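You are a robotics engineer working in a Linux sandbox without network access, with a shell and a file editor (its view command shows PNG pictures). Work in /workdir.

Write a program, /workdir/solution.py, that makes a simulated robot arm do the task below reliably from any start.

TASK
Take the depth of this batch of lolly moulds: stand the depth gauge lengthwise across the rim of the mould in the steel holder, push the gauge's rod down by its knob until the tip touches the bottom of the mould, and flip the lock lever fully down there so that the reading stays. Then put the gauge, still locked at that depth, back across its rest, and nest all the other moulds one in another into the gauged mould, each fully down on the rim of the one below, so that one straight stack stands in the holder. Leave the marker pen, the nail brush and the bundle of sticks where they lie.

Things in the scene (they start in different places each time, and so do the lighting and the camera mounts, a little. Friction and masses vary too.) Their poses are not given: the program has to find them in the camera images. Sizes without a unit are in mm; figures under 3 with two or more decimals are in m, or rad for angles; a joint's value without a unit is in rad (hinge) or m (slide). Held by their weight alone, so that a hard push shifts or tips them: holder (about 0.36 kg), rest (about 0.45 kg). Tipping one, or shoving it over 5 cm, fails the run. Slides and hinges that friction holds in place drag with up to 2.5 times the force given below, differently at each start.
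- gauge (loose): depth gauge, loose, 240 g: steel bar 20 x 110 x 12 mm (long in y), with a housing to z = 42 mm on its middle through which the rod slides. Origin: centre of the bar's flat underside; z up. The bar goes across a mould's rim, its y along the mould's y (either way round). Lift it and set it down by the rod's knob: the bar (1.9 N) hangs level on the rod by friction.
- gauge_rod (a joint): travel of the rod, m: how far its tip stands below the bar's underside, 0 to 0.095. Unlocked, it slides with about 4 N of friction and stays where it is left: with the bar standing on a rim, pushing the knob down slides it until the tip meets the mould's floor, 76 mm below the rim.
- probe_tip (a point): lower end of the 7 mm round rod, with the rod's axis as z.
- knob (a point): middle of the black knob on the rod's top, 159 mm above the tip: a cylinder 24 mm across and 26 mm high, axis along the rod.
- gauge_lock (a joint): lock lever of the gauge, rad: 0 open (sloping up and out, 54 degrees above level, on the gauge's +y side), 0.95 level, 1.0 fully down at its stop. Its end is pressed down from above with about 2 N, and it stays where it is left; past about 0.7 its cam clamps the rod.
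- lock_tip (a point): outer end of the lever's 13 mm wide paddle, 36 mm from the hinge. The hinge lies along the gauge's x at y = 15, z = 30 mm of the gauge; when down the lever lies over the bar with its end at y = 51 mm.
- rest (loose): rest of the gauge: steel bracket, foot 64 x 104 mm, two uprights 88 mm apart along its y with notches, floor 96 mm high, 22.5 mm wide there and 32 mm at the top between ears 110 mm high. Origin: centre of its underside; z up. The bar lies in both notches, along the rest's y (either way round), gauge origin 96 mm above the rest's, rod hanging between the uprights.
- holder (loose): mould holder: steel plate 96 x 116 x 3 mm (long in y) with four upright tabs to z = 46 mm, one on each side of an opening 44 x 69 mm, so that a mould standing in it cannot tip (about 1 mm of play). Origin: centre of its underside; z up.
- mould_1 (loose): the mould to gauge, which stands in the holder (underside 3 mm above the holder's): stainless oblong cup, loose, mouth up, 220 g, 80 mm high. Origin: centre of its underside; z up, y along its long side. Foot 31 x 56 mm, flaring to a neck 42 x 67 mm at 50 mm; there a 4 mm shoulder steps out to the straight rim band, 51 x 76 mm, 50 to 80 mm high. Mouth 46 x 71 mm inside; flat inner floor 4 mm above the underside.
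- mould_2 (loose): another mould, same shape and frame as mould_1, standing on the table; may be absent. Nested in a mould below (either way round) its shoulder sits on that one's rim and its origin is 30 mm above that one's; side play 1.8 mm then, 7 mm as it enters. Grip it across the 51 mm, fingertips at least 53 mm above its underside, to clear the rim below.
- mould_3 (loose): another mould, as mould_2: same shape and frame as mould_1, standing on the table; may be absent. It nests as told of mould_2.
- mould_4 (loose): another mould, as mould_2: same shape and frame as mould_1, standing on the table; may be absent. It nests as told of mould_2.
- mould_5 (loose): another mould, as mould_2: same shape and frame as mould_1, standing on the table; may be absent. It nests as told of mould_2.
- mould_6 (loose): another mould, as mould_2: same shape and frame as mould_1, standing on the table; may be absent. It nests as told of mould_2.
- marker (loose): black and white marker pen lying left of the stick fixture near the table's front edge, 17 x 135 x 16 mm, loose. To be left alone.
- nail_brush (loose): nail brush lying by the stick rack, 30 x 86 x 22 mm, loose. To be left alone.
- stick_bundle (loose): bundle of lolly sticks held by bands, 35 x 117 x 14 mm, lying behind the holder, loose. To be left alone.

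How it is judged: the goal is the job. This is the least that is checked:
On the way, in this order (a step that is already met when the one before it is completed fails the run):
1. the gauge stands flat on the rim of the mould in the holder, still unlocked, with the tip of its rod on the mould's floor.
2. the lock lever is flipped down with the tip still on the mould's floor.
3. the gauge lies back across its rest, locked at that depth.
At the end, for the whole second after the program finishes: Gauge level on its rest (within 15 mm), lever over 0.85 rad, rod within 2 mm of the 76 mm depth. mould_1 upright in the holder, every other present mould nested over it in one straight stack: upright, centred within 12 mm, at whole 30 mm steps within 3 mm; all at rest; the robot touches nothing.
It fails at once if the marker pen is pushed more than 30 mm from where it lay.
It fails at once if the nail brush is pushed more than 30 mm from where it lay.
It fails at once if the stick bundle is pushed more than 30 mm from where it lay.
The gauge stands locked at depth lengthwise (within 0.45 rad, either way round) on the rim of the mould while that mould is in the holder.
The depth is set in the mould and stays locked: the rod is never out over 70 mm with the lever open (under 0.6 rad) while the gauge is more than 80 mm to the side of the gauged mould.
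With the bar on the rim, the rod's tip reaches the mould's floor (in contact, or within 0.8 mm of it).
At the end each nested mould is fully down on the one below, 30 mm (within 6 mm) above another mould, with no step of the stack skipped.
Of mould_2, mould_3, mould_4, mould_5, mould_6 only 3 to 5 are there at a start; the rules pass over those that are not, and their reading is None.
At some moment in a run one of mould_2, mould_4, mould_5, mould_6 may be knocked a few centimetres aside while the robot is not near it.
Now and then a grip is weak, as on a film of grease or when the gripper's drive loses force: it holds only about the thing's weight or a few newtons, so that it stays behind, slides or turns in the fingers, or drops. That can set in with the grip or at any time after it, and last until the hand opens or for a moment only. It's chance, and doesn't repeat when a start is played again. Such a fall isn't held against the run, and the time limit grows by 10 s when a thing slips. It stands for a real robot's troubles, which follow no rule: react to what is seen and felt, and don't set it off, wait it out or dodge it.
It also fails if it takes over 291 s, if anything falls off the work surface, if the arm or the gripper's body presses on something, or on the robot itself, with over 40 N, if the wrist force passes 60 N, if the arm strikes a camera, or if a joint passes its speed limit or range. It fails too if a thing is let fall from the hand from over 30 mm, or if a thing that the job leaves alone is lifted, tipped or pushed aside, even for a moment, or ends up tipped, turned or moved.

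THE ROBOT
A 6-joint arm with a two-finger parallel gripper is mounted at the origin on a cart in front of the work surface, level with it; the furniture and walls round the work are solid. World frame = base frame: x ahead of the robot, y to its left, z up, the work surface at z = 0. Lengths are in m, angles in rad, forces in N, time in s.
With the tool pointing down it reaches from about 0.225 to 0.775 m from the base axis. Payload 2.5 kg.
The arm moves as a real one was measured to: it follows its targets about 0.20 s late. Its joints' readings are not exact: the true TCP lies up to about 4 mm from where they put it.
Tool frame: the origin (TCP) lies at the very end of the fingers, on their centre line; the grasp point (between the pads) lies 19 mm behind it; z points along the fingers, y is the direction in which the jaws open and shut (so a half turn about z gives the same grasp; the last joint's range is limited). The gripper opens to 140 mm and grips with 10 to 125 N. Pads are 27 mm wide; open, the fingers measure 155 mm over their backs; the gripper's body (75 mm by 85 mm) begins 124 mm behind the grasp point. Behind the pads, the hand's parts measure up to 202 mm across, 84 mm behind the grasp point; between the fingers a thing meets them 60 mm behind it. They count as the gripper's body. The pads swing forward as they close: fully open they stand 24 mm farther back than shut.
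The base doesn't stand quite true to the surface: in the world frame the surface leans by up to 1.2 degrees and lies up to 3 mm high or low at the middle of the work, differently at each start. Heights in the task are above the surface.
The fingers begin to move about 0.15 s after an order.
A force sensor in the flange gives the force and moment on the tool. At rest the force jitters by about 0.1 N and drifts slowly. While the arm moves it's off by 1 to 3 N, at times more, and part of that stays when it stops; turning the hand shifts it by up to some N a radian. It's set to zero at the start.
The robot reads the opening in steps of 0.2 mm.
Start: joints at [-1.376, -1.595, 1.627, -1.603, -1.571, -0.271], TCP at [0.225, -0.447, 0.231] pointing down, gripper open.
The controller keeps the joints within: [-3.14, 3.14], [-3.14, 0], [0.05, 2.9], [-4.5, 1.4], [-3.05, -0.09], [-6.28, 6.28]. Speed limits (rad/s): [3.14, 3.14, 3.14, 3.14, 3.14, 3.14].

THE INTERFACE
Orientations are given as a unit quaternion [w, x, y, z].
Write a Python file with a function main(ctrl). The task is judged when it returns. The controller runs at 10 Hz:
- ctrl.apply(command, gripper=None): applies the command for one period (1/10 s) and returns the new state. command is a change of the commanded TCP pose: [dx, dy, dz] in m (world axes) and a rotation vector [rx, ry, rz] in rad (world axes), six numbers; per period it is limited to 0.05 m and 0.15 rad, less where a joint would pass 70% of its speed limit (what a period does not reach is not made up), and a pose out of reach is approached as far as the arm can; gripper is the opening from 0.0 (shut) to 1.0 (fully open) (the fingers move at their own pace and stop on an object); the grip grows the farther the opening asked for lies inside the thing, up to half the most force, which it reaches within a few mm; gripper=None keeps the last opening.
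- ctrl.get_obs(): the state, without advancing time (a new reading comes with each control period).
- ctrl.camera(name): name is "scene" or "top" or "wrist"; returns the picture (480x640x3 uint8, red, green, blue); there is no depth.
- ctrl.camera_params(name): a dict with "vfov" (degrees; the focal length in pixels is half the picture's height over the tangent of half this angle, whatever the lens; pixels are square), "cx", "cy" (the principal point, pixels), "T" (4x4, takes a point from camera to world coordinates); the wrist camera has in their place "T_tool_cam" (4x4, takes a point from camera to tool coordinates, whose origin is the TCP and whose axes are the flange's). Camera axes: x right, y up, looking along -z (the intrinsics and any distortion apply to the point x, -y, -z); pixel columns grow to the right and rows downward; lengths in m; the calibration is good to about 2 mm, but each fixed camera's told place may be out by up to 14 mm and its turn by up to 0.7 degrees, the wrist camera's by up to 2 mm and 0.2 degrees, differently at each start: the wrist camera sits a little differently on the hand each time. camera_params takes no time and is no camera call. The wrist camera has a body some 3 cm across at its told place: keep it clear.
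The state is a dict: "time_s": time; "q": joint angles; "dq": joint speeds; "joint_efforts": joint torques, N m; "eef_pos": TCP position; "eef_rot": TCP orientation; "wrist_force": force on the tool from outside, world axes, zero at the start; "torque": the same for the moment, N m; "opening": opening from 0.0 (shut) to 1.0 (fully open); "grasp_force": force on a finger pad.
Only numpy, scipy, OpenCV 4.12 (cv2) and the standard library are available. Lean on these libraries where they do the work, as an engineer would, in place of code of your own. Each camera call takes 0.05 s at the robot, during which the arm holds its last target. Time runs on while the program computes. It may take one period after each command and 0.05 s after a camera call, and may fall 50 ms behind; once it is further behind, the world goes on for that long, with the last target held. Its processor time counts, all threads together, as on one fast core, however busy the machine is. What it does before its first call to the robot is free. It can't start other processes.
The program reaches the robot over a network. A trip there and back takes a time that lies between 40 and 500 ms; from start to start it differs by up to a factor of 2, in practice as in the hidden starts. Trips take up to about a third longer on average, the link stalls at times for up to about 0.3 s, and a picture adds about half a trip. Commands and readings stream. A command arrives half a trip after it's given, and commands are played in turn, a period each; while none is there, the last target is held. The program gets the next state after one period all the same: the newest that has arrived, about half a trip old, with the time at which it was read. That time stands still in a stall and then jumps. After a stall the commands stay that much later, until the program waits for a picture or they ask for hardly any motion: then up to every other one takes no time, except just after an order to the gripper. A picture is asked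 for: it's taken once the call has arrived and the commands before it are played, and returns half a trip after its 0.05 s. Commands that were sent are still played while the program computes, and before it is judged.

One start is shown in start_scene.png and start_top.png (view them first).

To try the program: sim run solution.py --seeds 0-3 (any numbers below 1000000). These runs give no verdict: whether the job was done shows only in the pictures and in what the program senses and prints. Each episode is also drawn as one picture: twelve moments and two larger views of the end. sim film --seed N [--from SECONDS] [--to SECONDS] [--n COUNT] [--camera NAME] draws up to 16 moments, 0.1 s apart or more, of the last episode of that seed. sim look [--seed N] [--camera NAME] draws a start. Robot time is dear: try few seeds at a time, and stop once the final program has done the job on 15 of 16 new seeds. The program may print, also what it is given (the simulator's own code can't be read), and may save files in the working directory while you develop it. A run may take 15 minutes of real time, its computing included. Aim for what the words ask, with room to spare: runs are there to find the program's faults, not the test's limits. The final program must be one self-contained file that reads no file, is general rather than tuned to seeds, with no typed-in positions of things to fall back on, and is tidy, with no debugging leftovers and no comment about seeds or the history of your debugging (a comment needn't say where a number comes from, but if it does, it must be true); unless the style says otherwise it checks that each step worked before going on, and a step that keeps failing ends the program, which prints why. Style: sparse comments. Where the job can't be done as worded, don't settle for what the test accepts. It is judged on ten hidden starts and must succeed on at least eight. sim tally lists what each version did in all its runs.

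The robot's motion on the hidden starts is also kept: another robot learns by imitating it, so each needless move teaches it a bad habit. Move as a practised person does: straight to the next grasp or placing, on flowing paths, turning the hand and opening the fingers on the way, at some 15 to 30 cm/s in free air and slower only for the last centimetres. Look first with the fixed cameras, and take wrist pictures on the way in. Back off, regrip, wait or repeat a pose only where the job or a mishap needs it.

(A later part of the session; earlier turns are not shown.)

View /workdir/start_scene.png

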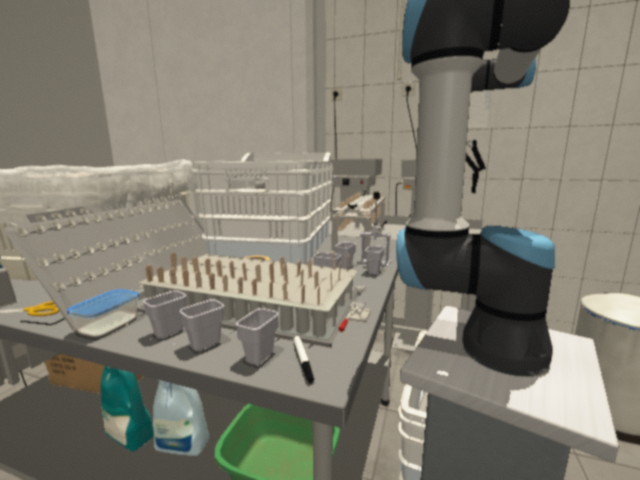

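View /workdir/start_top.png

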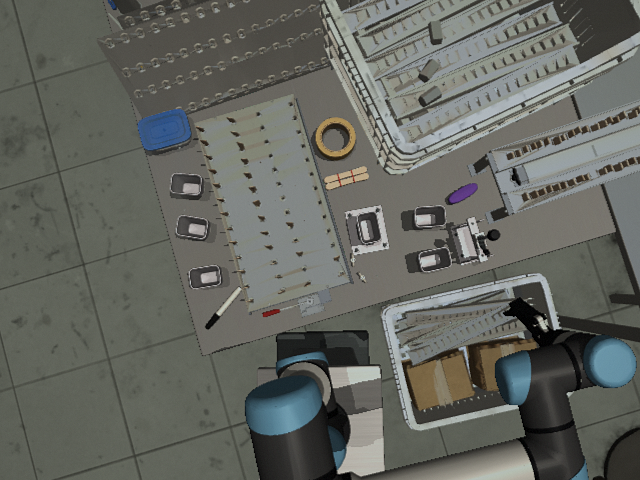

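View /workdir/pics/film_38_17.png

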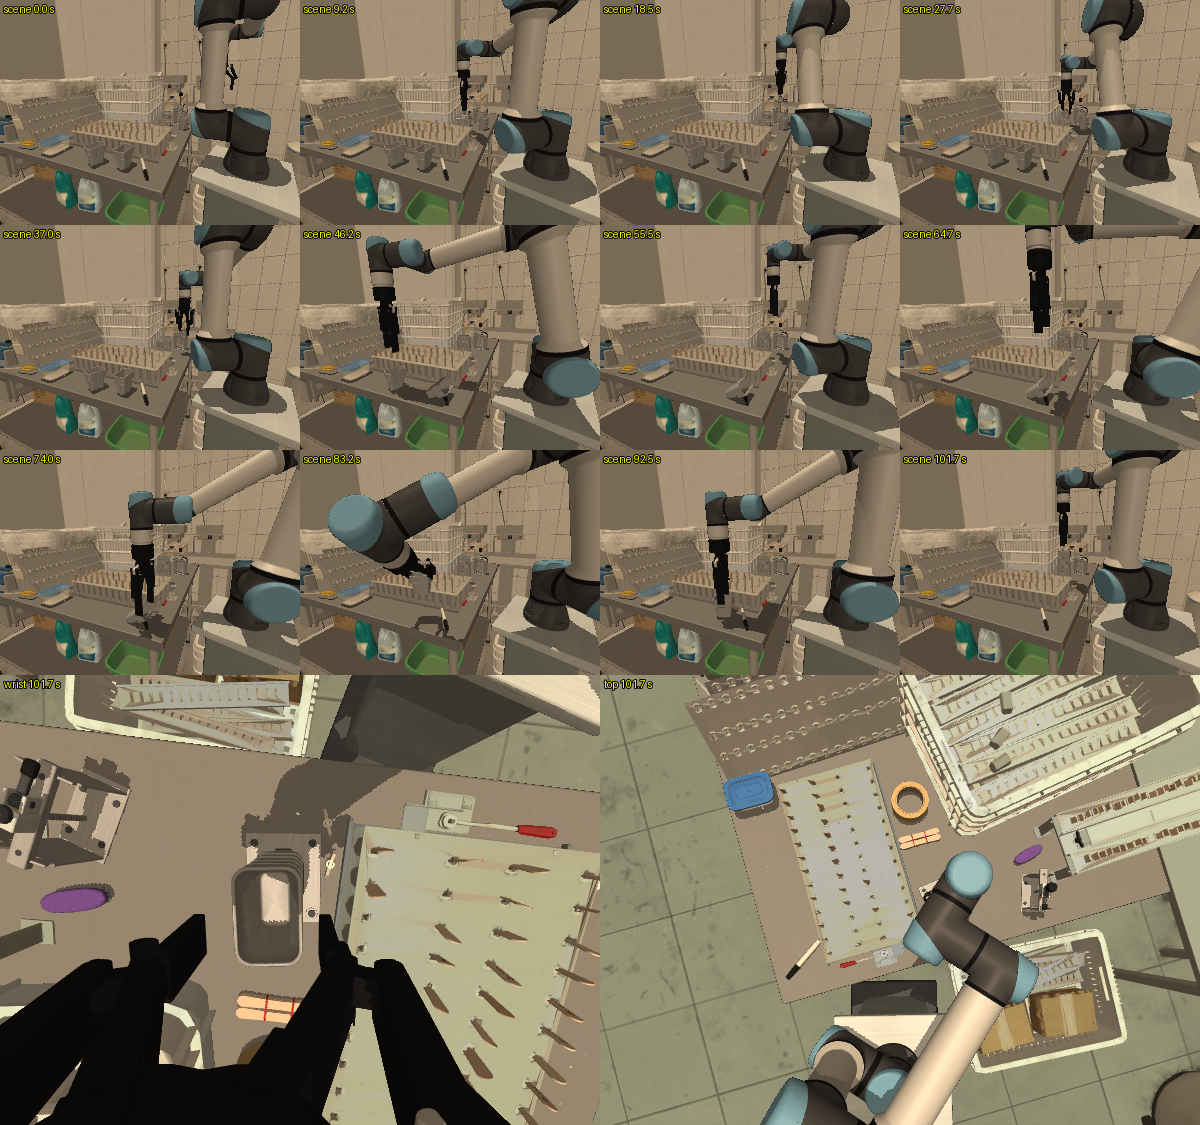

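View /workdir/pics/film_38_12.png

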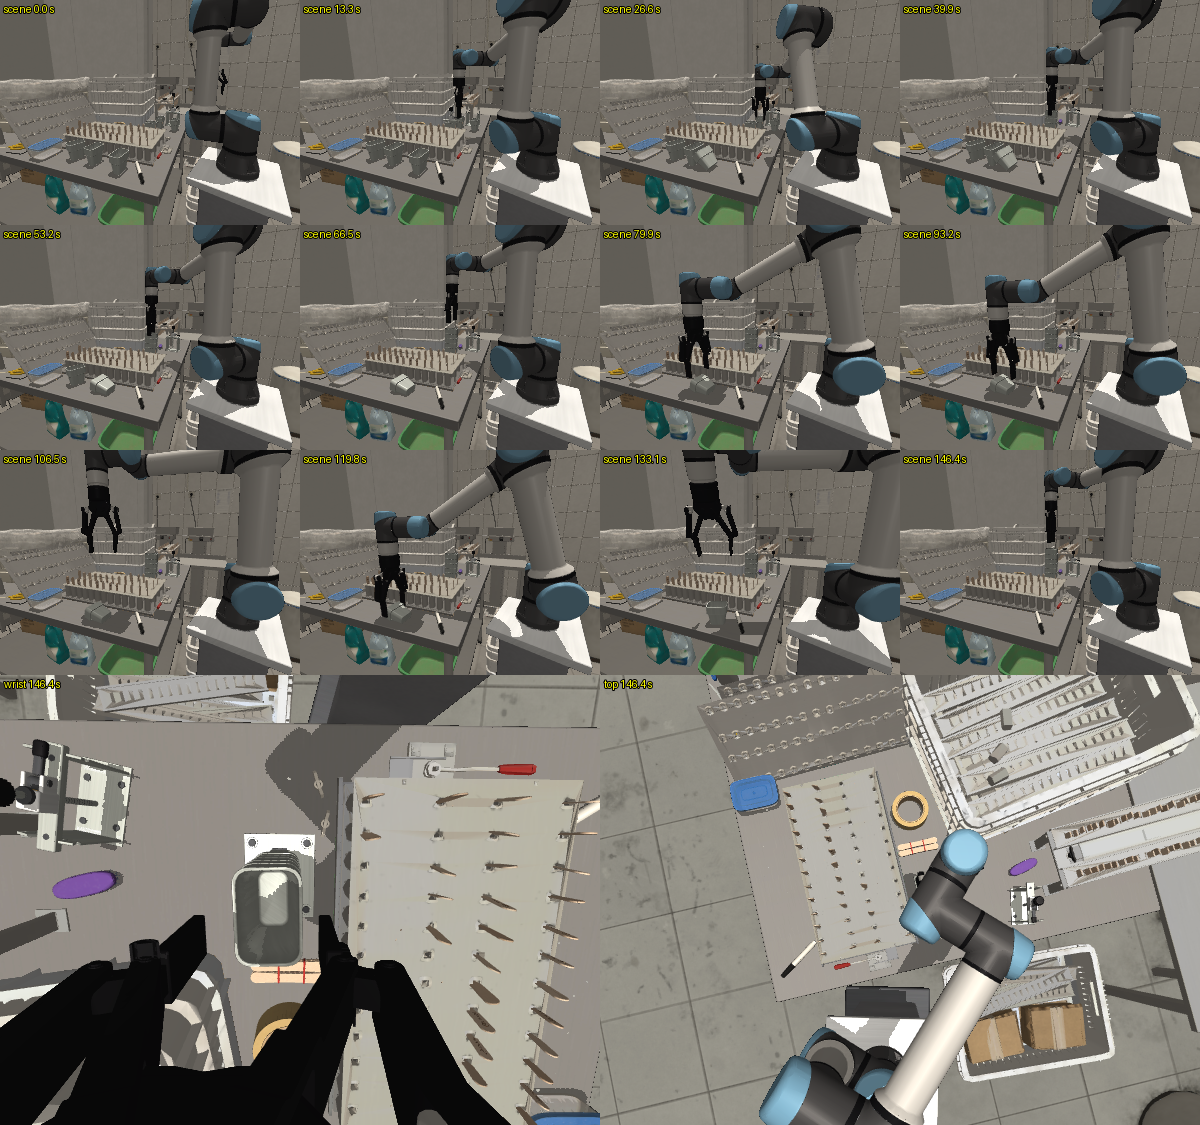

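```bash
cd /workdir && sed -n 312,400p vis.py; sed -n 1,330p job.py
```

```bash
cd /workdir && sed -n 330,565p job.py; cat ld.py; ls -lt data | head -6
```

```text
            level = np.log(sample(self.gray, self.project(points + shifts)) + 30)
            inside, rim, outside = level[..., :2].min(2), level[..., 2:5].max(2), level[..., 5:].min(2)
            step = np.clip((rim - inside) / 0.3, 0, 1)
            ridge = np.clip((rim - outside) / 0.06, 0, 1)
            best = max(best, *zip((step * ridge).mean(1), np.median(rim, 1)))
        x, y = np.meshgrid(np.linspace(-19, 19, 9) * MM, np.linspace(-31, 31, 13) * MM)
        mouth = np.log(sample(self.gray, self.project(np.dstack([x, y, 0 * x]) @ T[:3, :3].T + T[:3, 3])) + 30)
        return best[0] * np.clip((best[1] - np.percentile(mouth, 45)) / 0.45, 0, 1)


# ---------------------------------------------------------------- finding things
# A mould's pose is that of the middle of its mouth. A score is the share of a model's edges that show.

MOULD_WIDTH, MOULD_LENGTH, MOULD_HEIGHT, STACK_STEP = 51 * MM, 76 * MM, 80 * MM, 30 * MM
KNOB_WIDTH, KNOB_TO_TIP, DEPTH, NOTCH_HEIGHT = 24 * MM, 159 * MM, 76 * MM, 96 * MM
LEVER_DOWN = 1.0
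WORK_AREA = (0.29, 0.74, -0.56, 0.56)
SURFACES = (0.0, 0.1)  # heights at which a dropped mould may come to rest
HALF_TURN = np.arange(36) * np.pi / 36
SLIDING = np.array([3 * MM, 3 * MM, 0, 0, 0, 0])
UPRIGHT = np.array([5 * MM, 5 * MM, 10 * MM, 0, 0, 0.1])
LEANING = UPRIGHT + [0, 0, 0, 0.015, 0.015, 0]
CLEARLY_SEEN, SEEN, FAINTLY_SEEN = 0.5, 0.45, 0.28


def best_of(found):
    return max(found, key=lambda f: f[-1])


def find_holder(top):
    T, score = top.scan(HOLDER, 3 * MM, HALF_TURN, WORK_AREA)[0]
    return up(T, -3 * MM), score


def find_gauge(top):
    found, knob_height = [], 0.23
    for knob, roundness in top.scan(dark_disc(0, 0, 0, 12.5, 24), knob_height, [0], WORK_AREA)[:3]:
        guess = up(knob, NOTCH_HEIGHT - knob_height)
        gauge, score = top.search(np.vstack([BAR, top.silhouette(paddle(0.1), guess, 24)]), guess, 12 * MM, np.pi)
        found.append((gauge, roundness + score))
    gauge = best_of(found)[0]
    return min((gauge, moved(gauge, [0, 0, 0, 0, 0, np.pi])), key=lambda T: top.brightness(paddle(0.1).mean(0), T))


def find_moulds(top):
    seen = [(T, top.rim_likeness(T)) for T, _ in top.scan(RIM_LINE, MOULD_HEIGHT, HALF_TURN, WORK_AREA, ridges=True)]
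    return sorted((f for f in seen if f[1] > 0.46), key=lambda f: -f[1])


def locate(view, model, guess, reach, turn, freedom=UPRIGHT):
    T = view.refine(model, view.search(model, guess, reach, turn)[0], freedom)
    return T, view.score(model, T)


def locate_rim(view, guess, reach, turn, rises=(0.0,), freedom=UPRIGHT):
    T = view.search(view.mould(guess), guess, reach, turn, rises)[0]
    T = view.refine(view.mould(T), T, freedom)
    return T, view.score(view.mould(T), T)


def locate_mould(view, guess, others):
    """The mould standing at the guess or, failing that, the best seen near it that is none of the others."""
    found = [locate_rim(view, guess, 0.014, 0.1, np.array([-5, 5]) * MM, LEANING)]
    if found[0][1] < CLEARLY_SEEN:
        x, y, z = guess[:3, 3]
        for T, _ in view.scan(RIM, z, HALF_TURN, (x - 0.07, x + 0.07, y - 0.07, y + 0.07))[:4]:
            if all(apart(T, other) > 0.03 for other in others):
                found.append(locate_rim(view, T, 8 * MM, 0.08, np.arange(-21, 22, 7) * MM, LEANING))
    return best_of(found)


def locate_held_mould(view, guess):
    """The mould in the fingers, which may have slid or swung in them."""
    freedom = LEANING * [1, 1, 1, 2, 2, 0.2]
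    found = [locate_rim(view, guess, 3 * MM, 0, np.array([-3, 0, 3]) * MM, freedom)]
    if found[0][1] < 0.34:
        jaws = view.T[:3, 0]
        for swing in np.arange(-0.3, 0.31, 0.06):
            found.append(locate_rim(view, moved(guess, [0, 0, 0, *swing * jaws]), 7 * MM, 0, np.arange(-24, 7, 5) * MM, freedom))
    return best_of(found)


def locate_askew_mould(view, seated):
    tilts = np.arange(-0.3, 0.31, 0.1)
    return best_of(locate_rim(view, moved(seated, [0, 0, 0, a, b, 0]), 0.02, 0, np.arange(0, 41, 10) * MM, LEANING * [1, 1, 1, 4, 4, 1])
                   for a in tilts for b in tilts)


def locate_lying_mould(view, ground):
    """The frame on the surface under a lying mould, the mould's pose in that frame, and the score."""
    found = []
    for attitude in (lying(False), lying(True)):
        for height in SURFACES:
            T = up(ground, height)
            T = view.search(view.lying_mould(T, attitude)[::3], T, 0.045, np.pi)[0]
            T = view.search(view.lying_mould(T, attitude), T, 8 * MM, 0.1, np.arange(-24, 25, 8) * MM)[0]
            T = view.refine(view.lying_mould(T, attitude), T, UPRIGHT)
            found.append((T, attitude, 2 * view.score(view.lying_mould(T, attitude), T)))
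    return best_of(found)


def locate_knob(view, base, heights):
    guess = up(base, np.mean(heights))
    T = view.search(view.silhouette(KNOB, guess, 40), guess, 0.016, rises=heights - np.mean(heights))[0]
    model = view.silhouette(KNOB, T, 40)
    T = view.refine(model, T, UPRIGHT * [1, 1, 1, 0, 0, 0])
    return T, view.score(model, T)


def locate_paddle(view, guess, turn):
    """The gauge turned about its rod to where the paddle shows best, the lever's angle, and the score."""
    found = []
    for lever in (0.0, 0.12, 0.25, 0.45, LEVER_DOWN):
        T, score = locate(view, view.silhouette(paddle(lever), guess, 32), guess, 0, turn, [0.5 * MM, 0.5 * MM, 0, 0, 0, 0.1])
        found.append((T, lever, score))
    return best_of(found)


def locate_held_gauge(view, guess):
    """The locked gauge hanging by its knob, which may have slid or turned in the fingers."""
    knob = view.silhouette(KNOB + [0, 0, KNOB_TO_TIP - DEPTH], guess, 48)
    model = np.vstack([knob[np.abs(knob[:, 4]) > 0.75], view.silhouette(paddle(LEVER_DOWN), guess, 32)])
    T = view.search(model, guess, 3 * MM, 0.5, np.arange(-27, 7, 3) * MM)[0]
    T = view.refine(model, T, UPRIGHT * [0.4, 0.4, 1, 0, 0, 1])
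    return T, view.score(model, T)


# ---------------------------------------------------------------- motion
# A hand pose is (x, y, z, yaw, pitch); with pitch 0 the fingers point straight down.

PERIOD = 0.1
FAST, NEAR, CREEP = 0.28, 0.10, 0.006
ACCEL = 0.6
TURN_RADIUS = 0.22  # trades turning against travel
FULL_GAP, FIRM_GRIP = 140 * MM, 20


class Failure(Exception):
    pass


class Slipped(Exception):
    pass


class Missing(Exception):
    pass


def hand_frame(hand):
    T = np.eye(4)
    T[:3, :3] = Rotation.from_euler("ZYX", [hand[3], hand[4], np.pi]).as_matrix()
    T[:3, 3] = hand[:3]
    return T


def hand_at(xy, z, yaw, pitch=0.0):
    return np.array([xy[0], xy[1], z, yaw, pitch])


def raised(hand, dz):
    return hand + [0, 0, dz, 0, 0]


def at_height(hand, z):
    return raised(hand, z - hand[2])


def trajectory(corners, speeds, start_speed, end_speed, blend):
    """One hand pose per period along the polyline, its corners rounded."""
    scale = np.array([1, 1, 1, TURN_RADIUS, TURN_RADIUS])

    def length(d):
        d = d * scale
        return np.maximum(np.linalg.norm(d[..., :3], axis=-1), np.linalg.norm(d[..., 3:], axis=-1))

    corners = np.array(corners)
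    legs = np.diff(corners, axis=0)
    lengths = np.maximum(length(legs), 1e-6)
    share = np.linspace(0, 1, 41)[1:, None]
    points, limits = [corners[:1]], [[start_speed]]
    for i, leg in enumerate(legs):
        last = i == len(legs) - 1
        cut = 0 if last else min(blend, lengths[i] * (0.8 if i == 0 else 0.5), lengths[i + 1] / 2)
        a = corners[i + 1] - leg * cut / lengths[i]
        points.append(points[-1][-1] + share * (a - points[-1][-1]))
        limits.append(np.full(len(share), speeds[i]))
        if not last:
            b = corners[i + 1] + legs[i + 1] * cut / lengths[i + 1]
            points.append((1 - share) ** 2 * a + 2 * share * (1 - share) * corners[i + 1] + share ** 2 * b)
            bend = length(legs[i + 1] / lengths[i + 1] - leg / lengths[i]) + 1e-6
            limits.append(np.full(len(share), min(max(speeds[i:i + 2]), np.sqrt(2 * ACCEL * cut / bend) + 0.01)))
    points, v = np.vstack(points), np.concatenate(limits)
    ds = length(np.diff(points, axis=0))
    v[-1] = end_speed
    for i in range(len(ds)):
        v[i + 1] = min(v[i + 1], np.sqrt(v[i] ** 2 + 2 * ACCEL * ds[i]))
    for i in reversed(range(len(ds))):
        v[i] = min(v[i], np.sqrt(v[i + 1] ** 2 + 2 * ACCEL * ds[i]))
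    times = np.concatenate([[0], np.cumsum(2 * ds / np.maximum(v[:-1] + v[1:], 1e-6))])
    ticks = np.linspace(0, times[-1], int(np.ceil(times[-1] / PERIOD)) + 1)[1:]
    return np.stack([np.interp(ticks, times, p) for p in points.T], 1)


class Arm:
    def __init__(self, ctrl):
        self.ctrl = ctrl
        self.obs = ctrl.get_obs()
        self.commanded = self.tool()
        self.hand = hand_at(self.obs["eef_pos"], self.height, heading(self.commanded))
        self.speed = 0.0
        self.order = None
        self.empty_gap = None
        self.noted = None
        self.pushes = deque([0.0], maxlen=3)
        self.lens = ctrl.camera_params("wrist")
        self.mount = self.lens["T_tool_cam"]

    def tool(self):
        T = pose(self.obs["eef_pos"])
        T[:3, :3] = Rotation.from_quat(self.obs["eef_rot"], scalar_first=True).as_matrix()
        return T

    @property
    def gap(self):
        return self.obs["opening"] * FULL_GAP

    @property
    def push(self):
        return self.obs["wrist_force"][2]

    @property
    def height(self):
        return self.obs["eef_pos"][2]

    def step(self, hand):
        goal = hand_frame(hand)
        turn = Rotation.from_matrix(goal[:3, :3] @ self.commanded[:3, :3].T).as_rotvec()
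        self.obs = self.ctrl.apply(np.r_[goal[:3, 3] - self.commanded[:3, 3], turn], self.order)
        self.speed = np.linalg.norm(hand[:3] - self.hand[:3]) / PERIOD
        self.hand, self.commanded, self.order = hand, goal, None
        self.pushes.append(self.push)
        if self.empty_gap is not None and self.gap < self.empty_gap:
            self.empty_gap, self.speed = None, 0.0
            raise Slipped("the fingers closed on nothing")

    def hold(self, periods=1):
        for _ in range(periods):
            self.step(self.hand)

    def go(self, *corners, speeds=FAST, end_speed=0.0, blend=0.03, stop=None):
        """Move through the corners; False if stop() cut the move short."""
        speeds = np.broadcast_to(speeds, len(corners))
        for hand in trajectory([self.hand, *corners], speeds, self.speed, end_speed, blend):
            self.step(hand)
            if stop and stop():
                return False
        return True

    def arrive(self, within):
        for _ in range(15):
            if np.linalg.norm(self.obs["eef_pos"] - self.hand[:3]) < within:
                return
            self.hold()

    def lower(self, goal, zones, limit):
        """Move down onto goal until the hand is pushed up by more than limit, and ease off there; whether it was.

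        Each zone is a height over goal and the speed on the way to it. The move also ends if the grip shifts.
        """
        corners = [at_height(goal, min(goal[2] + over, self.hand[2])) for over, _ in zones]
        self.go(*corners, speeds=[speed for _, speed in zones], end_speed=CREEP, blend=0.0,
                stop=lambda: self.push > limit or self.grip_shifted())
        met = self.push > limit
        if met or self.grip_shifted():
            self.met_moment = self.obs["torque"]
            self.step(at_height(self.hand, self.height))
        self.speed = 0.0
        return met

    def note_grip(self):
        self.noted = self.gap, self.obs["grasp_force"]

    def grip_shifted(self):
        return bool(self.noted) and (abs(self.gap - self.noted[0]) > 0.5 * MM or abs(self.obs["grasp_force"] - self.noted[1]) > 6)

    def set_gap(self, gap):
        self.order, self.empty_gap, self.noted = gap / FULL_GAP, None, None

    def open(self, gap):
        self.set_gap(gap)
        for _ in range(12):
            self.hold()
            if self.gap > gap - 4 * MM:
                return

    def grip(self, width):
        """Close on a thing this wide; from now on losing it raises Slipped."""
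        for _ in range(2):
            self.set_gap(width - 13 * MM)
            self.empty_gap = width - 9 * MM
            for _ in range(10):
                self.hold()
                if self.obs["grasp_force"] > FIRM_GRIP and self.gap < width + 3 * MM:
                    return
            self.open(width + 12 * MM)
        raise Slipped("the grip did not become firm")

    def look(self):
        rgb = self.ctrl.camera("wrist")
        self.obs, self.speed = self.ctrl.get_obs(), 0.0
        return View(rgb, self.lens, self.tool() @ self.mount, glow=0.6)

    def overview(self):
        params = self.ctrl.camera_params("top")
        self.speed = 0.0
        return View(self.ctrl.camera("top"), params, params["T"])

    def calibrate(self):
        """Correct the wrist camera's place from where it sees the wide open fingertips."""
        view, model = View(self.ctrl.camera("wrist"), self.lens, self.mount), open_fingers_model()
        T, score = locate(view, model, np.eye(4), 5 * MM, 0, [2 * MM, 2 * MM, MM, 0, 0, 0.002])
        if score > 0.7:
            self.mount = np.linalg.inv(T) @ self.mount


# ---------------------------------------------------------------- the job

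KNOB_GRIP, MOULD_GRIP = 19 * MM, 24 * MM  # how far the TCP reaches past the knob's middle and a mould's rim
KNOB_GAP, MOULD_GAP, FINGER_THICKNESS = 48 * MM, 72 * MM, 11 * MM
LEVER_STOP = 33.7 * MM  # the shut fingertips on the lever at its stop, above the bar's underside
CLUTTER_HEIGHT, LOOK_HEIGHT = 0.165, 0.085
MOST_MISHAPS = 8


def hand_for(held, target):
    """The hand pose that brings a thing, held at this pose in the tool frame, to the target."""
    yaw, pitch, _ = Rotation.from_matrix(target[:3, :3] @ held[:3, :3].T).as_euler("ZYX")
```

```text
    yaw, pitch, _ = Rotation.from_matrix(target[:3, :3] @ held[:3, :3].T).as_euler("ZYX")
    hand = hand_at(target[:2, 3], target[2, 3], yaw, pitch)
    hand[:3] -= hand_frame(hand)[:3, :3] @ held[:3, 3]
    return hand


def finger_room(hand, gap, moulds):
    """The least distance from the fingers, opened to gap, to any of the moulds."""
    reach = np.linspace(gap / 2, gap / 2 + FINGER_THICKNESS, 3)
    points = np.array([(x, s * y, 0, 1) for x in (-14 * MM, 0, 14 * MM) for y in reach for s in (-1, 1)])
    points = points @ hand_frame(hand).T
    beyond = [np.abs(points @ np.linalg.inv(T).T)[:, :2] - [MOULD_WIDTH / 2, MOULD_LENGTH / 2] for T in moulds]
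    return min((b.max(1).min() for b in beyond), default=1.0)


class Job:
    def __init__(self, ctrl):
        self.arm = Arm(ctrl)
        self.park = self.arm.hand
        self.mishaps = 0
        self.moulds = []
        self.top_error = np.zeros(6)

    def run(self):
        self.survey()
        self.take_depth()
        self.stack_moulds()
        self.arm.go(raised(self.arm.hand, 0.06))
        self.arm.arrive(5 * MM)

    def report(self, what):
        print(f"{self.arm.obs['time_s']:5.1f} s: {what}")

    def mishap(self, what):
        self.report(what)
        self.mishaps += 1
        if self.mishaps > MOST_MISHAPS:
            raise Failure(f"too many mishaps, the last being that {what}")

    # Looking from above

    def survey(self):
        top = self.first_view = self.arm.overview()
        self.arm.calibrate()
        self.holder, score = find_holder(top)
        if score < 0.6:
            raise Failure("the holder is not to be seen")
        self.gauge = find_gauge(top)
        self.rest = up(self.gauge, -NOTCH_HEIGHT)
        self.moulds = [T for T, _ in self.loose_moulds(top)][:5]
        self.report(f"found the gauge, the holder and {len(self.moulds)} loose moulds")

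    def loose_moulds(self, top):
        seen = [(moved(T, self.top_error), score) for T, score in find_moulds(top)]
        return [(T, score) for T, score in seen if apart(T, self.holder) > 0.06 and apart(T, self.rest) > 0.055]

    def update_moulds(self):
        """Follow moulds that were knocked aside; those that the arm hides are kept as they were."""
        seen = self.loose_moulds(self.arm.overview())
        distances = np.array([[min(apart(T, known), 0.075) for known in self.moulds] for T, _ in seen])
        distances = distances.reshape(len(seen), len(self.moulds))
        matches = {i: k for i, k in zip(*linear_sum_assignment(distances)) if distances[i, k] < 0.075}
        for i, (T, score) in enumerate(seen):
            if i in matches:
                self.moulds[matches[i]] = T
            elif score > 0.56:
                self.moulds.append(T)

    # The gauge

    def take_depth(self):
        arm = self.arm
        self.approach_gauge()
        at_depth = locked = False
        while not (locked and self.stands_at_depth(self.notch, 0.15)):
            try:
                if not at_depth:
                    self.grip_knob()
                    met = self.push_rod()
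                    self.release_gauge()
                    at_depth = met and self.stands_at_depth(self.rim, 0.3)
                    if not at_depth:
                        self.mishap("the gauge does not stand with its tip on the floor")
                elif not locked:
                    locked = self.press_lever()
                    if not locked:
                        self.mishap("the lever did not go down to its stop")
                        self.refind_gauge()
                        at_depth = self.stands_at_depth(self.rim, 0.3)
                else:
                    self.grip_knob()
                    self.return_gauge()
                    self.release_gauge()
                    if not self.stands_at_depth(self.notch, 0.15):
                        self.mishap("the gauge does not lie level on its rest")
            except Slipped as slip:
                self.mishap(f"the gauge slipped: {slip}")
                arm.open(KNOB_GAP)
                self.refind_gauge()
        if not self.lever_down:
            raise Failure("the gauge's lever has come open")
        self.report("the gauge lies on its rest, locked at the mould's depth")

    def stands_at_depth(self, base, skew):
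        turn = nearest(heading(self.gauge) - heading(base), 0, np.pi)
        rod = self.knob[2, 3] - base[2, 3] - (KNOB_TO_TIP - DEPTH)
        return self.base is base and abs(turn) < skew and abs(rod) < 8 * MM

    def approach_gauge(self):
        """Come over the gauge, the camera on its lever's side, and from there measure it and all round it."""
        arm = self.arm
        over = hand_at(self.gauge[:2, 3], 0.285, nearest(heading(self.gauge) + np.pi / 2, arm.hand[3]))
        arm.set_gap(KNOB_GAP + 8 * MM)
        arm.go(at_height(0.7 * over + 0.3 * arm.hand, 0.3), over, blend=0.1)
        arm.arrive(3 * MM)
        view = arm.look()
        holder, score = locate(view, HOLDER, self.holder, 0.03, 0.06)
        if score > 0.4:
            self.top_error[:2] = holder[:2, 3] - self.holder[:2, 3]
            self.holder = holder
        self.moulds = [moved(T, self.top_error) for T in self.moulds]
        self.places = list(self.moulds)
        self.rim, rim_score = locate(view, RIM, up(self.holder, MOULD_HEIGHT + 4 * MM), 3 * MM, 0, SLIDING)
        self.rest, rest_score = locate(view, REST, moved(self.rest, self.top_error), 0.015, 0.15)
        self.notch = up(self.rest, NOTCH_HEIGHT)
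        if min(rim_score, rest_score) < 0.3:
            raise Failure("the wrist camera does not see the rest and the mould in the holder")
        if not self.see_gauge(view, self.notch, np.arange(100, 161, 10) * MM):
            raise Failure("the wrist camera does not see the gauge on its rest")
        # The surface leans, so the notches lie between the rest's foot and the knob.
        self.notch[:2, 3] += 0.4 * (self.knob[:2, 3] - self.rest[:2, 3])

    def see_gauge(self, view, base, knob_heights):
        """Measure the gauge if it stands on base with its knob about one of these heights above it."""
        knob, knob_score = locate_knob(view, base, knob_heights)
        guess = pose([*knob[:2, 3], base[2, 3]], self.arm.hand[3] - np.pi / 2)
        gauge, lever, paddle_score = locate_paddle(view, guess, 0.6)
        if knob_score < 0.65 or paddle_score < 0.57:
            return False
        self.base, self.knob, self.gauge, self.lever_down = base, knob, gauge, lever == LEVER_DOWN
        return True

    def bases(self):
        return sorted((self.rim, self.notch), key=lambda base: apart(base, self.arm.tool()))

    def release_gauge(self):
        self.arm.open(KNOB_GAP)
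        if not self.see_gauge(self.arm.look(), self.bases()[0], [KNOB_TO_TIP - DEPTH]):
            self.refind_gauge()

    def refind_gauge(self):
        arm = self.arm
        for base in self.bases():
            over = hand_at(base[:2, 3], base[2, 3] + KNOB_TO_TIP + 0.03, nearest(heading(base) + np.pi / 2, arm.hand[3], np.pi))
            arm.go(at_height(arm.hand, over[2]), over)
            arm.arrive(2 * MM)
            if self.see_gauge(arm.look(), base, np.arange(80, 161, 10) * MM):
                return
        raise Failure("the gauge has fallen: it stands neither on its rest nor on the mould")

    def grip_knob(self):
        arm = self.arm
        xy = self.knob[:2, 3]
        if self.base is self.notch:  # centred over the notches, so that the pads right the rod without shoving the rest
            across = self.notch[:2, 0]
            xy = xy + across * np.clip(across @ (self.notch[:2, 3] - xy), -3 * MM, 3 * MM)
        grip = hand_at(xy, self.knob[2, 3] - KNOB_GRIP, nearest(heading(self.gauge) + np.pi / 2, arm.hand[3]))
        if arm.hand[2] > grip[2] + 0.04:
            arm.go(raised(grip, 0.035), grip, speeds=[FAST, NEAR])
        else:
            arm.go(grip, speeds=NEAR)
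        arm.arrive(10 * MM)
        arm.grip(KNOB_WIDTH)

    def push_rod(self):
        """Stand the gauge on the rim and push the knob on down; whether the tip met the floor."""
        arm, rim = self.arm, self.rim
        if self.lever_down:
            raise Failure("the rod is locked before it is at the mould's depth")
        reach = KNOB_TO_TIP - KNOB_GRIP
        floor = hand_at(rim[:2, 3], rim[2, 3] - DEPTH + reach, nearest(heading(rim) + np.pi / 2, arm.hand[3], np.pi))
        landing = rim[2, 3] + arm.hand[2] - self.gauge[2, 3]
        carry = landing + 0.015 if self.base is rim else max(rim[2, 3] + reach, arm.hand[2]) + 0.035
        arm.go(at_height(arm.hand, carry), at_height(floor, carry), at_height(floor, landing + 0.012),
               speeds=[0.15, FAST, NEAR], end_speed=0.05, blend=0.025)
        free, margin = np.mean(arm.pushes), 6 * MM
        if not arm.go(raised(floor, margin), speeds=0.05, end_speed=CREEP, stop=lambda: arm.push > free + 4):
            margin += max(0, arm.height - landing - 2 * MM)  # the bar lands early if the knob slid in the fingers
        return arm.lower(floor, [(margin, 0.05), (-13 * MM, CREEP)], free + 17)

    def press_lever(self):
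        """Flip the lever down with the shut fingertips, following its arc; whether it went to its stop."""
        arm, gauge = self.arm, self.gauge
        underside = self.knob[2, 3] - (KNOB_TO_TIP - DEPTH)
        yaw = nearest(heading(gauge) + np.pi / 2, arm.hand[3])

        def on_paddle(lever):
            slope = 0.95 - lever
            out = min(15 + 38 * np.cos(slope), 50) * MM
            return hand_at(gauge[:2, 3] + out * gauge[:2, 1], underside + LEVER_STOP + 36 * MM * np.sin(slope), yaw)

        ready, stop = raised(on_paddle(0), 9 * MM), on_paddle(0.95)
        if arm.hand[2] > ready[2] + 0.02:
            arm.go(at_height(ready, arm.hand[2]), ready, blend=0.01)
        else:
            arm.go(ready, speeds=NEAR)
        arm.set_gap(0)
        arm.hold(2)
        free = np.mean(arm.pushes)
        arm.go(*map(on_paddle, (0, 0.25, 0.5, 0.75)), raised(stop, 5 * MM), speeds=[0.06] + [0.035] * 4, end_speed=CREEP)
        met = arm.lower(stop, [(-8 * MM, CREEP)], free + 10)
        stop_height = arm.height
        clear = at_height(stop, self.knob[2, 3] - KNOB_GRIP + 2 * MM)
        arm.go(raised(clear, -0.012), speeds=NEAR, end_speed=NEAR)
        arm.set_gap(KNOB_GAP)
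        arm.go(clear, speeds=NEAR)
        arm.open(KNOB_GAP)
        view = arm.look()
        seen, score = locate(view, view.silhouette(paddle(LEVER_DOWN), gauge, 32), gauge, 4 * MM, 0, SLIDING)
        if not met or stop_height > stop[2] + 5.5 * MM or score < 0.57:
            return False
        self.knob[:2, 3] += seen[:2, 3] - gauge[:2, 3]
        self.rim[2, 3] = stop_height - LEVER_STOP
        self.rim[:] = locate(view.ignore_fingers(), RIM, self.rim, 2 * MM, 0, SLIDING + [0, 0, 0, 0, 0, 0.01])[0]
        return True

    def return_gauge(self):
        arm = self.arm
        held = np.linalg.inv(arm.tool()) @ self.gauge
        held[:3, 3] = 0, 0, KNOB_TO_TIP - DEPTH - KNOB_GRIP
        target = pose(self.notch[:3, 3], nearest(heading(self.notch), heading(self.gauge), np.pi))
        seat = self.unwound(hand_for(held, target))
        carry = self.rim[2, 3] + KNOB_TO_TIP - KNOB_GRIP + 0.035
        arm.go(at_height(arm.hand, max(carry, arm.hand[2] + 0.035)), at_height(seat, carry), raised(seat, 0.045),
               speeds=[0.2, FAST, 0.15], blend=0.025)
        while True:
import pickle,glob,sys
from solution import *
np.set_printoptions(precision=1,suppress=True,linewidth=200)
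class Run:
    def __init__(s,key):
        s.p,s.pics,s.log=pickle.load(open(glob.glob(f'data/r_{key}*')[0],'rb'))
        w=s.p['wrist'];v=View(s.pics[1][1],w,w['T_tool_cam']);m=open_fingers_model()
        T=v.refine(m,v.search(m,np.eye(4),.005)[0],[.002,.002,.001,0,0,.002]);s.mount=np.linalg.inv(T)@w['T_tool_cam']
    def tool(s,i):
        o=s.pics[i][2];T=pose(o['eef_pos']);T[:3,:3]=Rotation.from_quat(o['eef_rot'],scalar_first=True).as_matrix();return T
    def view(s,i):
        n,im,o,_=s.pics[i];return View(im,s.p[n],s.tool(i)@s.mount if n=='wrist' else s.p[n]['T'],.6 if n=='wrist' else 0)
    def draw(s,i,items,size=100,zoom=3):
        v=s.view(i);c=v.outline(*items[0])[1].mean(0).round().astype(int)
        im=cv2.getRectSubPix(s.pics[i][1][:,:,::-1].copy(),(2*size+1,2*size+1),tuple(map(float,c)));im=cv2.resize(im,None,fx=zoom,fy=zoom,interpolation=cv2.INTER_CUBIC)
        for m,T in items:
            for u in v.outline(m,T)[1]: cv2.circle(im,tuple(((u-c+size+.5)*zoom-.5).round().astype(int)),1,(0,0,255),-1)
        return im
def grid(r,k):
    r=list(r)
    while len(r)%k: r.append(r[0]*0)
    cv2.imwrite('m.png',np.vstack([np.hstack(r[i:i+k]) for i in range(0,len(r),k)]))
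def fmt(T): return np.r_[T[:3,3]*1e3,np.degrees(heading(T))]
total 420440
-rw-r--r-- 1 agent agent 31240336 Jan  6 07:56 r_0.3388_-0.0178.pkl
-rw-r--r-- 1 agent agent 26369941 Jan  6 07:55 r_0.3677_-0.0374.pkl
-rw-r--r-- 1 agent agent 26231187 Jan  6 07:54 r_0.3301_-0.0430.pkl
-rw-r--r-- 1 agent agent 18727670 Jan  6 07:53 r_0.3543_-0.0181.pkl
-rw-r--r-- 1 agent agent 18732455 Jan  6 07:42 r_0.3607_-0.0645.pkl
```

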